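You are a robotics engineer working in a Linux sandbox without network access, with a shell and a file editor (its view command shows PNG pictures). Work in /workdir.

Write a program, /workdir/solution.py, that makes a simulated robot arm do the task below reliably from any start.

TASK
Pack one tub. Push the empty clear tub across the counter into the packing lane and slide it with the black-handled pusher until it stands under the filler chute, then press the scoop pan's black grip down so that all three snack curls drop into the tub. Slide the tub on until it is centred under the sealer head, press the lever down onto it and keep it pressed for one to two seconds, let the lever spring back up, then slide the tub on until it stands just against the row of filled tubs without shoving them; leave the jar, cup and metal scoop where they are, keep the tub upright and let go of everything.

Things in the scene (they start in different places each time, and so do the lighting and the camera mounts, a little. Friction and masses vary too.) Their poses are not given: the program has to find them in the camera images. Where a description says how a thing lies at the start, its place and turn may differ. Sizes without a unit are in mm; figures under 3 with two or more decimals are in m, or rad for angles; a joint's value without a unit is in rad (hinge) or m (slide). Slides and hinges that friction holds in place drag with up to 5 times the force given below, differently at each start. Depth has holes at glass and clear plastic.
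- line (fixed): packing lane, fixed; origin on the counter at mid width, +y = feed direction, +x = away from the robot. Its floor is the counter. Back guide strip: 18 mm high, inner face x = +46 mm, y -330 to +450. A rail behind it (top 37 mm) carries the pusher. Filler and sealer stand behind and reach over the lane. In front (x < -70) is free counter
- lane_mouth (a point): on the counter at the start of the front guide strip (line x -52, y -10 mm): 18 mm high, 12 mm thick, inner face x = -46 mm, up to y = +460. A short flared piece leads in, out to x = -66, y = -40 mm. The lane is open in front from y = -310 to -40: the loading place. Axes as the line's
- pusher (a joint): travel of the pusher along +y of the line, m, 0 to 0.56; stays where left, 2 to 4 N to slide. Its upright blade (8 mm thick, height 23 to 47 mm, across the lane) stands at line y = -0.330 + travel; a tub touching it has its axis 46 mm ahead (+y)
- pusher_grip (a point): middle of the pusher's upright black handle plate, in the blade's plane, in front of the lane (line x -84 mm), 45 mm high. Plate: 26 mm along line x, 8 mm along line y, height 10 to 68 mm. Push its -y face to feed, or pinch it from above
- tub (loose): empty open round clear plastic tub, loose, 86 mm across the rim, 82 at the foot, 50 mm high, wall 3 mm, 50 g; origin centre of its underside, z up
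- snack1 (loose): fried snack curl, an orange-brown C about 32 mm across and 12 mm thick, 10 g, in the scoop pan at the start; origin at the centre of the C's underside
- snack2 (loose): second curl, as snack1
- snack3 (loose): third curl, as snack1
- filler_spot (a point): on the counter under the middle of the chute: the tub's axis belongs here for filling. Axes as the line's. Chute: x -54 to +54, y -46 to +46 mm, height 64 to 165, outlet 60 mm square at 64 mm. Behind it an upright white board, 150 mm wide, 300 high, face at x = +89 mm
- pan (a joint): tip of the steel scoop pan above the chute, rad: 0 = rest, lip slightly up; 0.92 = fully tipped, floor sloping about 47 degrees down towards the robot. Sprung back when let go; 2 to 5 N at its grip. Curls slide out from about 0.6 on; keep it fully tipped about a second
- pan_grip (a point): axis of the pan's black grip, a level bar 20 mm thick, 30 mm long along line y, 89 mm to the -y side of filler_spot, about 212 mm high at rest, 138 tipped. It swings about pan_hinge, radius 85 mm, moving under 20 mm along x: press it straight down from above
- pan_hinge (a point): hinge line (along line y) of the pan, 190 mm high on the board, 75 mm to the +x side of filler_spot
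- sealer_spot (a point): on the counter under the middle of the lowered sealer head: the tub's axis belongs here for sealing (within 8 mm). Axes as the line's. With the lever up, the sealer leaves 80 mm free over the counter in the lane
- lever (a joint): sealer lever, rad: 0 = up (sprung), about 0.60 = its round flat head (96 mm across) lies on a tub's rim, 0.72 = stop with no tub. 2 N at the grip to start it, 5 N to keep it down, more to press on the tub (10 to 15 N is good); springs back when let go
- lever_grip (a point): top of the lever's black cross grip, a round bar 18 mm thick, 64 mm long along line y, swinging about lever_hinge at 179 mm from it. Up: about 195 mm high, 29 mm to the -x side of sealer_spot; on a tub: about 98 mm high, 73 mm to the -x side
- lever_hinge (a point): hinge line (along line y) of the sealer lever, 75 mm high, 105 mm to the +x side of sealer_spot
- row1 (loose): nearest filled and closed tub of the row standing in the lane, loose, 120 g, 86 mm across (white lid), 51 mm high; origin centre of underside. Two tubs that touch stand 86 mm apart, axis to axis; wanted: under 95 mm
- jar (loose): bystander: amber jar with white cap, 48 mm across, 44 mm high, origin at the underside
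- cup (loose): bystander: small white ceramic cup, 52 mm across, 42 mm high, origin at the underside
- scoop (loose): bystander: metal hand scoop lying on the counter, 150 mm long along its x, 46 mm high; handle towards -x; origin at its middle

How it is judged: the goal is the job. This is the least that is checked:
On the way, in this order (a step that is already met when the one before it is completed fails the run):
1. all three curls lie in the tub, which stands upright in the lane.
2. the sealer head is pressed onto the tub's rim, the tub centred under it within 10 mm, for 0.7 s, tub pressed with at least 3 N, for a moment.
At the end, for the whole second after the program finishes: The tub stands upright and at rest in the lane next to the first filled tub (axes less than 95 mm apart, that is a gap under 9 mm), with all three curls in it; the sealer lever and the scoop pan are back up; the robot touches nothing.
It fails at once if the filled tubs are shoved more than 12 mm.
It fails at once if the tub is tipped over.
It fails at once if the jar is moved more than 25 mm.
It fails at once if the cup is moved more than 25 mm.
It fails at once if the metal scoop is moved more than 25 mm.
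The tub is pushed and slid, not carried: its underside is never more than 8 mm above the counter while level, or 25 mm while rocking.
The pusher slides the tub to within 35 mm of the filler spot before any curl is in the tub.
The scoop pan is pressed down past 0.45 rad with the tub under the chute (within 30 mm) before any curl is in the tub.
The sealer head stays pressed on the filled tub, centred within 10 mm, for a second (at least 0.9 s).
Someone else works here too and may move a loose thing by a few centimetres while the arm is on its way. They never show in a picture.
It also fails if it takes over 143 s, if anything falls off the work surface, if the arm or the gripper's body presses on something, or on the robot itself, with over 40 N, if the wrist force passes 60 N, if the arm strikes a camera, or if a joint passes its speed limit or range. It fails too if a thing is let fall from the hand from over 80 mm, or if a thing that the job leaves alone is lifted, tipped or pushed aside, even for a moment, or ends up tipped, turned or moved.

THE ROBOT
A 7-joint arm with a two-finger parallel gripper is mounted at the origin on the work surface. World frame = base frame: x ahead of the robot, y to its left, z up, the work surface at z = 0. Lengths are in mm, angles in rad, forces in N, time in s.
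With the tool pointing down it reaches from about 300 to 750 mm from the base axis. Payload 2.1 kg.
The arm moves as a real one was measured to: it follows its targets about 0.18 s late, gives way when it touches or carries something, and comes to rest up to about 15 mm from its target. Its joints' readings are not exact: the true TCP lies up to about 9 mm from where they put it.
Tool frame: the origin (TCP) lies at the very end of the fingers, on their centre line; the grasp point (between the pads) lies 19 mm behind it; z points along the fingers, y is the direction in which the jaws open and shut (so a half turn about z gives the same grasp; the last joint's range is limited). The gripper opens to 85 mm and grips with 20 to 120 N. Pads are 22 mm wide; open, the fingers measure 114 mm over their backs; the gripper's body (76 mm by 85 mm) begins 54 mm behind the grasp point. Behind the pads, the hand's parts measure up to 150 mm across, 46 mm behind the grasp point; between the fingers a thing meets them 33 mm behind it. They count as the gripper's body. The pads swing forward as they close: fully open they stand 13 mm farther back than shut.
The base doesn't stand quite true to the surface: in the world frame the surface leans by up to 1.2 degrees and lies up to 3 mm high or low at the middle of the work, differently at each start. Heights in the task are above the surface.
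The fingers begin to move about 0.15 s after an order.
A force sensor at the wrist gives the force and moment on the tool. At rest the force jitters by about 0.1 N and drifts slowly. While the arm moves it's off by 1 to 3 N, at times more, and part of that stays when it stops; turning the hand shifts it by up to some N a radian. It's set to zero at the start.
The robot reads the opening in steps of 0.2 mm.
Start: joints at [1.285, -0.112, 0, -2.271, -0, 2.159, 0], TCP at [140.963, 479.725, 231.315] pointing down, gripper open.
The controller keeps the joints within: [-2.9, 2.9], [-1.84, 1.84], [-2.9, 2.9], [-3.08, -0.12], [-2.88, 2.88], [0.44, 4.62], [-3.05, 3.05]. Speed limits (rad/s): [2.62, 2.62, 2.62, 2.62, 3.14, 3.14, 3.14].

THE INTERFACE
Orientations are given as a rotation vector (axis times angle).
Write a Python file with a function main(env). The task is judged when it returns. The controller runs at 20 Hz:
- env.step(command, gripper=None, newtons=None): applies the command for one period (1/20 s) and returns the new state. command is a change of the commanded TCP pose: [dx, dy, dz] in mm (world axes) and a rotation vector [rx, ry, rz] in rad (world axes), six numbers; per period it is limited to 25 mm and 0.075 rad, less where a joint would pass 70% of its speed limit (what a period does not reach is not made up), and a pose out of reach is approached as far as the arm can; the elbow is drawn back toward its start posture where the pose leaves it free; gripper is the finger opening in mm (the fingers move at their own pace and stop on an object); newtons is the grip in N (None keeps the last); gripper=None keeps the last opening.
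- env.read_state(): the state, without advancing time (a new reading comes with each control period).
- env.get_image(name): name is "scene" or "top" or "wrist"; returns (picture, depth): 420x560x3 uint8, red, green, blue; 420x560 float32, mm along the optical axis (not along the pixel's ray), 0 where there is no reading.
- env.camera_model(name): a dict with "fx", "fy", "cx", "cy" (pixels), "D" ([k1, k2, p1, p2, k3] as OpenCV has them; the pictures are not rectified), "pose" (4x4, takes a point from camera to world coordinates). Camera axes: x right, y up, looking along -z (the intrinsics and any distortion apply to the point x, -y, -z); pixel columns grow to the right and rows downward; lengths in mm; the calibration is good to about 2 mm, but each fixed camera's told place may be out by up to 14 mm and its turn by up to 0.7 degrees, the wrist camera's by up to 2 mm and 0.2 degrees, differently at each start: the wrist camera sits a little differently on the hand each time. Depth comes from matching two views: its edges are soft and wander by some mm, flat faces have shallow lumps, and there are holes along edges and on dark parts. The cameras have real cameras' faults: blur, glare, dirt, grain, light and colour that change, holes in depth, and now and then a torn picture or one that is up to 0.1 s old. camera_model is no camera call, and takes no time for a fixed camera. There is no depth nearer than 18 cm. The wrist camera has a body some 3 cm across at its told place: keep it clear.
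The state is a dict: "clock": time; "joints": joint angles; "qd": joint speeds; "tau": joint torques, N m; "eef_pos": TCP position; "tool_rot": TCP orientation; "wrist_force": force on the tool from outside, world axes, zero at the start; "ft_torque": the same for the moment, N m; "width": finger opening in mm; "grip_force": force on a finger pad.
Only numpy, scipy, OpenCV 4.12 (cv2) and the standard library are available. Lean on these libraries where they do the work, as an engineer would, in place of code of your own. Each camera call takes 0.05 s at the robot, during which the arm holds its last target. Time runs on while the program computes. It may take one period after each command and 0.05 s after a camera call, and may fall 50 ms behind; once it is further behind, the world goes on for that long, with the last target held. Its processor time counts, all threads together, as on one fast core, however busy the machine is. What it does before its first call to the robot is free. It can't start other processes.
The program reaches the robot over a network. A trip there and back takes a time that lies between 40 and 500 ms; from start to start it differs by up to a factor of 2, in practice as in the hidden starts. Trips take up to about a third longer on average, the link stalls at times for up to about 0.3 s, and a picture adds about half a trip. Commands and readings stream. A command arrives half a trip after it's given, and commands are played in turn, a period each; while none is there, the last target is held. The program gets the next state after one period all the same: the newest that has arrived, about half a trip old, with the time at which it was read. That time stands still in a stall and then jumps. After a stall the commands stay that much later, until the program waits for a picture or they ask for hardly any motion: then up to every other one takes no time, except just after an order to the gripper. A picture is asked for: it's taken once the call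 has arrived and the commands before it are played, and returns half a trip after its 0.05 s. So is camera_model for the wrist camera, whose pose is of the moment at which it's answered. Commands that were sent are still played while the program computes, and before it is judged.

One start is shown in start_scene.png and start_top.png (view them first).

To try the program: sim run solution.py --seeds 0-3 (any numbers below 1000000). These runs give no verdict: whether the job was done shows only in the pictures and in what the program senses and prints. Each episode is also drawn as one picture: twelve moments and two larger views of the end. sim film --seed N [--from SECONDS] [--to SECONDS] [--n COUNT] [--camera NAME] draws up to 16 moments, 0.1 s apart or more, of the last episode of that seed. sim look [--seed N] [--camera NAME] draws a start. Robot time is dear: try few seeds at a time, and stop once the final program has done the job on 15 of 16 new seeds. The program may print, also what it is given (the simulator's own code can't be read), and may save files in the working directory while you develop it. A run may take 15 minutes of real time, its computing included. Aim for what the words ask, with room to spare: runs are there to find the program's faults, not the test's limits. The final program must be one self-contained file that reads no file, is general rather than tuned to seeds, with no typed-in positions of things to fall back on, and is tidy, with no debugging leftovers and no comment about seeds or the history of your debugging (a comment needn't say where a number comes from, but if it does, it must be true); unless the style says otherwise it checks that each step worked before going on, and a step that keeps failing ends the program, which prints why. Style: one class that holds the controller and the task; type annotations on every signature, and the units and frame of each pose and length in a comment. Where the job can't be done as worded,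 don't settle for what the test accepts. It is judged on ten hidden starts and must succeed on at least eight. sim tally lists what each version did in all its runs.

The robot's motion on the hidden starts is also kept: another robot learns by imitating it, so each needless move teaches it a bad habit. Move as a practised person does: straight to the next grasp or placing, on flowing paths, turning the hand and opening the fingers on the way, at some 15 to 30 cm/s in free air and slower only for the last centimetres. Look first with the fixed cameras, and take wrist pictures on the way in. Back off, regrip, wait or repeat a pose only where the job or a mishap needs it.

View /workdir/start_scene.png

View /workdir/start_top.png

```bash
cd /workdir; ls -la; sim --help; sim run --help; sim look --help; sim film --help; nproc; python3 -c "import cv2,scipy,sys;print(cv2.__version__,scipy.__version__,sys.version)"; python3 -c "import matplotlib"
```

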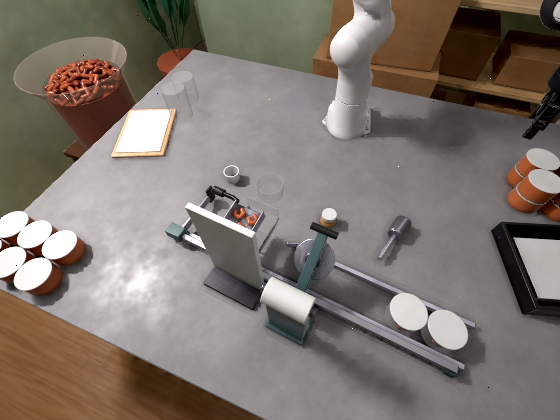

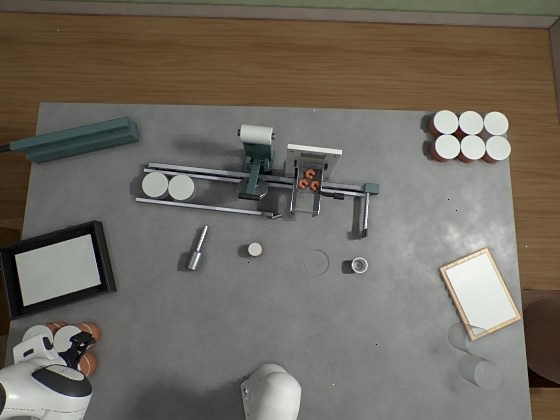

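```text
total 592
drwxr-xr-x  3 agent agent   4096 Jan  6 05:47 .
drwxr-xr-x 23 root  root    4096 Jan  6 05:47 ..
drwxr-xr-x  2 agent agent   4096 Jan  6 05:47 pics
-rw-r--r--  1 agent agent 290916 Jan  1  1970 start_scene.png
-rw-r--r--  1 agent agent 298373 Jan  1  1970 start_top.png
usage: sim [-h] {run,look,film,tally} ...

positional arguments:
  {run,look,film,tally}

options:
  -h, --help            show this help message and exit
usage: sim run [-h] [--seeds SEEDS] [--film] program

positional arguments:
  program

options:
  -h, --help     show this help message and exit
  --seeds SEEDS
  --film
usage: sim look [-h] [--seed SEED] [--camera CAMERA]

options:
  -h, --help       show this help message and exit
  --seed SEED
  --camera CAMERA
usage: sim film [-h] [--seed SEED] [--from START] [--to STOP] [--n N]
                [--camera CAMERA]

options:
  -h, --help       show this help message and exit
  --seed SEED
  --from START
  --to STOP
  --n N
  --camera CAMERA
4
4.12.0 1.16.1 3.13.15 (main, Aug  5 2026, 12:25:43) [GCC 15.3.0]
Traceback (most recent call last):
  File "<string>", line 1, in <module>
    import matplotlib
ModuleNotFoundError: No module named 'matplotlib'
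```

```bash
cd /workdir; mkdir -p data dev; cat > dev/dump.py <<'E'
import numpy as np, pickle, time, os
def main(env):
    d={'state':env.read_state()}
    print(d['state'])
    for n in ('scene','top','wrist'):
        d[n+'_m']=env.camera_model(n)
        d[n]=[]
        for k in range(3 if n!='wrist' else 1):
            d[n].append(env.get_image(n)); print(n,env.read_state()['clock'])
        print(d[n+'_m'])
    tag='%08x'%(abs(hash(d['top_m']['pose'].tobytes() if hasattr(d['top_m']['pose'],'tobytes') else str(d['top_m']['pose'])))%2**32)
    pickle.dump(d,open('/workdir/data/s_%s.pkl'%tag,'wb')); print('TAG',tag)
E
time sim run dev/dump.py --seeds 0-1; ls data pics
```

```text
seed 0: ran (4.95 s)
  peaks (forces smoothed over 0.04 s; joint_speed as a share of its limit): {'wrist_N': 0.05, 'joint_speed': 0.0}
  printed:
    {'clock': 0.0, 'joints': array([ 1.28499264e+00, -1.12531425e-01, -8.47441941e-05, -2.26994180e+00,
           -6.58905736e-11,  2.15906487e+00,  1.38610759e-05]), 'qd': array([-0.00102817, -0.0001397 , -0.00079192, -0.00019846,  0.0003992 ,
            0.00153271,  0.00025011]), 'tau': array([ -0.09247196, -26.79333005,  -0.19476448,  22.54389737,
             0.65724105,   2.31824613,   0.11974453]), 'eef_pos': array([141.12427594, 480.11599029, 232.15815686]), 'tool_rot': array([-2.51445882e+00, -1.88170706e+00, -2.07110926e-03]), 'wrist_force': array([0., 0., 0.]), 'ft_torque': array([-0.00143797, -0.00093013, -0.00216293]), 'grip_force': 0.0, 'width': 85.407}
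    scene 0.3333
    scene 0.825
    scene 1.3083
    {'fx': 294.62222222222226, 'fy': 294.62222222222226, 'cx': 279.5, 'cy': 209.5, 'D': array([ 0.003 , -0.0001,  0.    ,  0.    ,  0.    ]), 'pose': array([[-3.66847506e-01, -7.81489867e-01,  5.04674643e-01,
             9.05184832e+02],
           [ 9.29990964e-01, -3.21624670e-01,  1.77972972e-01,
             1.03094261e+02],
           [ 2.32317414e-02,  5.34631799e-01,  8.44765723e-01,
             7.84523747e+02],
           [ 0.00000000e+00,  0.00000000e+00,  0.00000000e+00,
             1.00000000e+00]])}
    top 1.775
    top 2.2333
    top 2.6917
    {'fx': 377.475, 'fy': 377.06666666666666, 'cx': 287.94083333333333, 'cy': 210.02499999999998, 'D': array([-5.457e-02,  6.415e-02,  2.800e-04, -1.000e-05, -2.073e-02]), 'pose': array([[-1.30088499e-02,  9.89209163e-01, -1.45931496e-01,
             3.75402137e+02],
           [-9.99866886e-01, -1.43062996e-02, -7.84480648e-03,
            -5.54608106e+01],
           [-9.84789414e-03,  1.45810018e-01,  9.89263594e-01,
             1.27631585e+03],
           [ 0.00000000e+00,  0.00000000e+00,  0.00000000e+00,
             1.00000000e+00]])}
    wrist 3.5083
    {'fx': 431.69875, 'fy': 431.69875, 'cx': 276.805, 'cy': 189.98749999999998, 'D': array([0., 0., 0., 0., 0.]), 'pose': array([[-9.59370724e-01, -2.70732832e-01, -7.94452496e-02,
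             1.12079094e+02],
           [ 2.82148567e-01, -9.20552994e-01, -2.70137690e-01,
             4.14952303e+02],
           [ 1.57940187e-06, -2.81577555e-01,  9.59538473e-01,
             3.74061298e+02],
           [ 0.00000000e+00,  0.00000000e+00,  0.00000000e+00,
             1.00000000e+00]])}
    TAG fba5ac82
seed 1: ran (7.21 s)
  peaks (forces smoothed over 0.04 s; joint_speed as a share of its limit): {'wrist_N': 0.04, 'joint_speed': 0.0}
  printed:
    {'clock': 0.0, 'joints': array([ 1.28500156e+00, -1.12512153e-01, -1.75515077e-06, -2.26994591e+00,
            2.73152558e-06,  2.15909162e+00, -3.74984616e-06]), 'qd': array([-0.00082717,  0.00047774,  0.00097974,  0.00101677,  0.00064478,
            0.00047415, -0.0001479 ]), 'tau': array([ -0.43841781, -26.36032432,  -0.57852064,  22.69740815,
             0.6689501 ,   2.35578773,   0.12051721]), 'eef_pos': array([141.0818924 , 480.13241977, 232.14901532]), 'tool_rot': array([-2.51436053e+00, -1.88184433e+00, -2.08192371e-03]), 'wrist_force': array([0., 0., 0.]), 'ft_torque': array([ 0.0021344 , -0.00488341,  0.00144481]), 'grip_force': 0.0, 'width': 85.407}
    scene 0.5083
    scene 1.35
    scene 2.1333
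    {'fx': 294.62222222222226, 'fy': 294.62222222222226, 'cx': 279.5, 'cy': 209.5, 'D': array([ 0.003 , -0.0001,  0.    ,  0.    ,  0.    ]), 'pose': array([[-2.98308482e-01, -7.88409828e-01,  5.37979547e-01,
             9.23254625e+02],
           [ 9.54383903e-01, -2.53935291e-01,  1.57061239e-01,
             9.35413644e+01],
           [ 1.27833682e-02,  5.60291720e-01,  8.28196700e-01,
             7.27698640e+02],
           [ 0.00000000e+00,  0.00000000e+00,  0.00000000e+00,
             1.00000000e+00]])}
    top 2.9333
    top 3.725
    top 4.4583
    {'fx': 377.475, 'fy': 377.06666666666666, 'cx': 287.94083333333333, 'cy': 210.02499999999998, 'D': array([-5.457e-02,  6.415e-02,  2.800e-04, -1.000e-05, -2.073e-02]), 'pose': array([[-1.98163761e-02,  9.90046646e-01, -1.39337537e-01,
             3.68927744e+02],
           [-9.99774173e-01, -2.06923288e-02, -4.84054572e-03,
            -2.62459956e+01],
           [-7.67558419e-03,  1.39210148e-01,  9.90233114e-01,
             1.29118718e+03],
           [ 0.00000000e+00,  0.00000000e+00,  0.00000000e+00,
             1.00000000e+00]])}
    wrist 5.6917
    {'fx': 431.69875, 'fy': 431.69875, 'cx': 276.805, 'cy': 189.98749999999998, 'D': array([0., 0., 0., 0., 0.]), 'pose': array([[-9.59397601e-01, -2.70642477e-01, -7.94285335e-02,
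             1.12040907e+02],
           [ 2.82057162e-01, -9.20580502e-01, -2.70139404e-01,
             4.14964742e+02],
           [-9.16174481e-06, -2.81574483e-01,  9.59539374e-01,
             3.74059509e+02],
           [ 0.00000000e+00,  0.00000000e+00,  0.00000000e+00,
             1.00000000e+00]])}
    TAG f279d726
2 run
data:
s_f279d726.pkl
s_fba5ac82.pkl

pics:

real	0m22.085s
user	0m0.044s
sys	0m0.023s
```

```bash
cd /workdir; mv data/s_fba5ac82.pkl data/s0.pkl; mv data/s_f279d726.pkl data/s1.pkl
sed -i 's/range(3 if/range(2 if/; s/; print(n,env.read_state().*$//; /print(d\[/d' dev/dump.py
sim run dev/dump.py --seeds 2-11 > /tmp/o.txt; cat /tmp/o.txt | awk '/^seed/{s=$2; sub(":","",s); print} /TAG/{system("mv data/s_"$2".pkl data/s"s".pkl")}'; ls data pics; sim look --seed 0 --camera wrist; sim look --seed 0 --camera foo
```

```text
seed 2: ran (4.61 s)
seed 3: ran (5.75 s)
seed 4: ran (4.26 s)
seed 5: ran (4.93 s)
seed 6: ran (5.64 s)
seed 7: ran (4.16 s)
seed 8: ran (5.79 s)
seed 9: ran (4.32 s)
seed 10: ran (5.83 s)
seed 11: ran (4.98 s)
data:
s0.pkl
s1.pkl
s10.pkl
s11.pkl
s2.pkl
s3.pkl
s4.pkl
s5.pkl
s6.pkl
s7.pkl
s8.pkl
s9.pkl

pics:
picture: /workdir/pics/look_1.png
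refused: cameras: scene, top, wrist
```

```bash
cd /workdir; cat > dev/v1.py <<'E'
import pickle,numpy as np,cv2
for cam in ('top','scene'):
    ims=[pickle.load(open(f'data/s{i}.pkl','rb'))[cam][0][0][:,:,::-1] for i in range(12)]
    cv2.imwrite(f'pics/all_{cam}.png',np.vstack([np.hstack(ims[i*3:i*3+3]) for i in range(4)]))
E
python3 dev/v1.py
```

View /workdir/pics/all_top.png

View /workdir/pics/all_scene.png

View /workdir/pics/look_1.png

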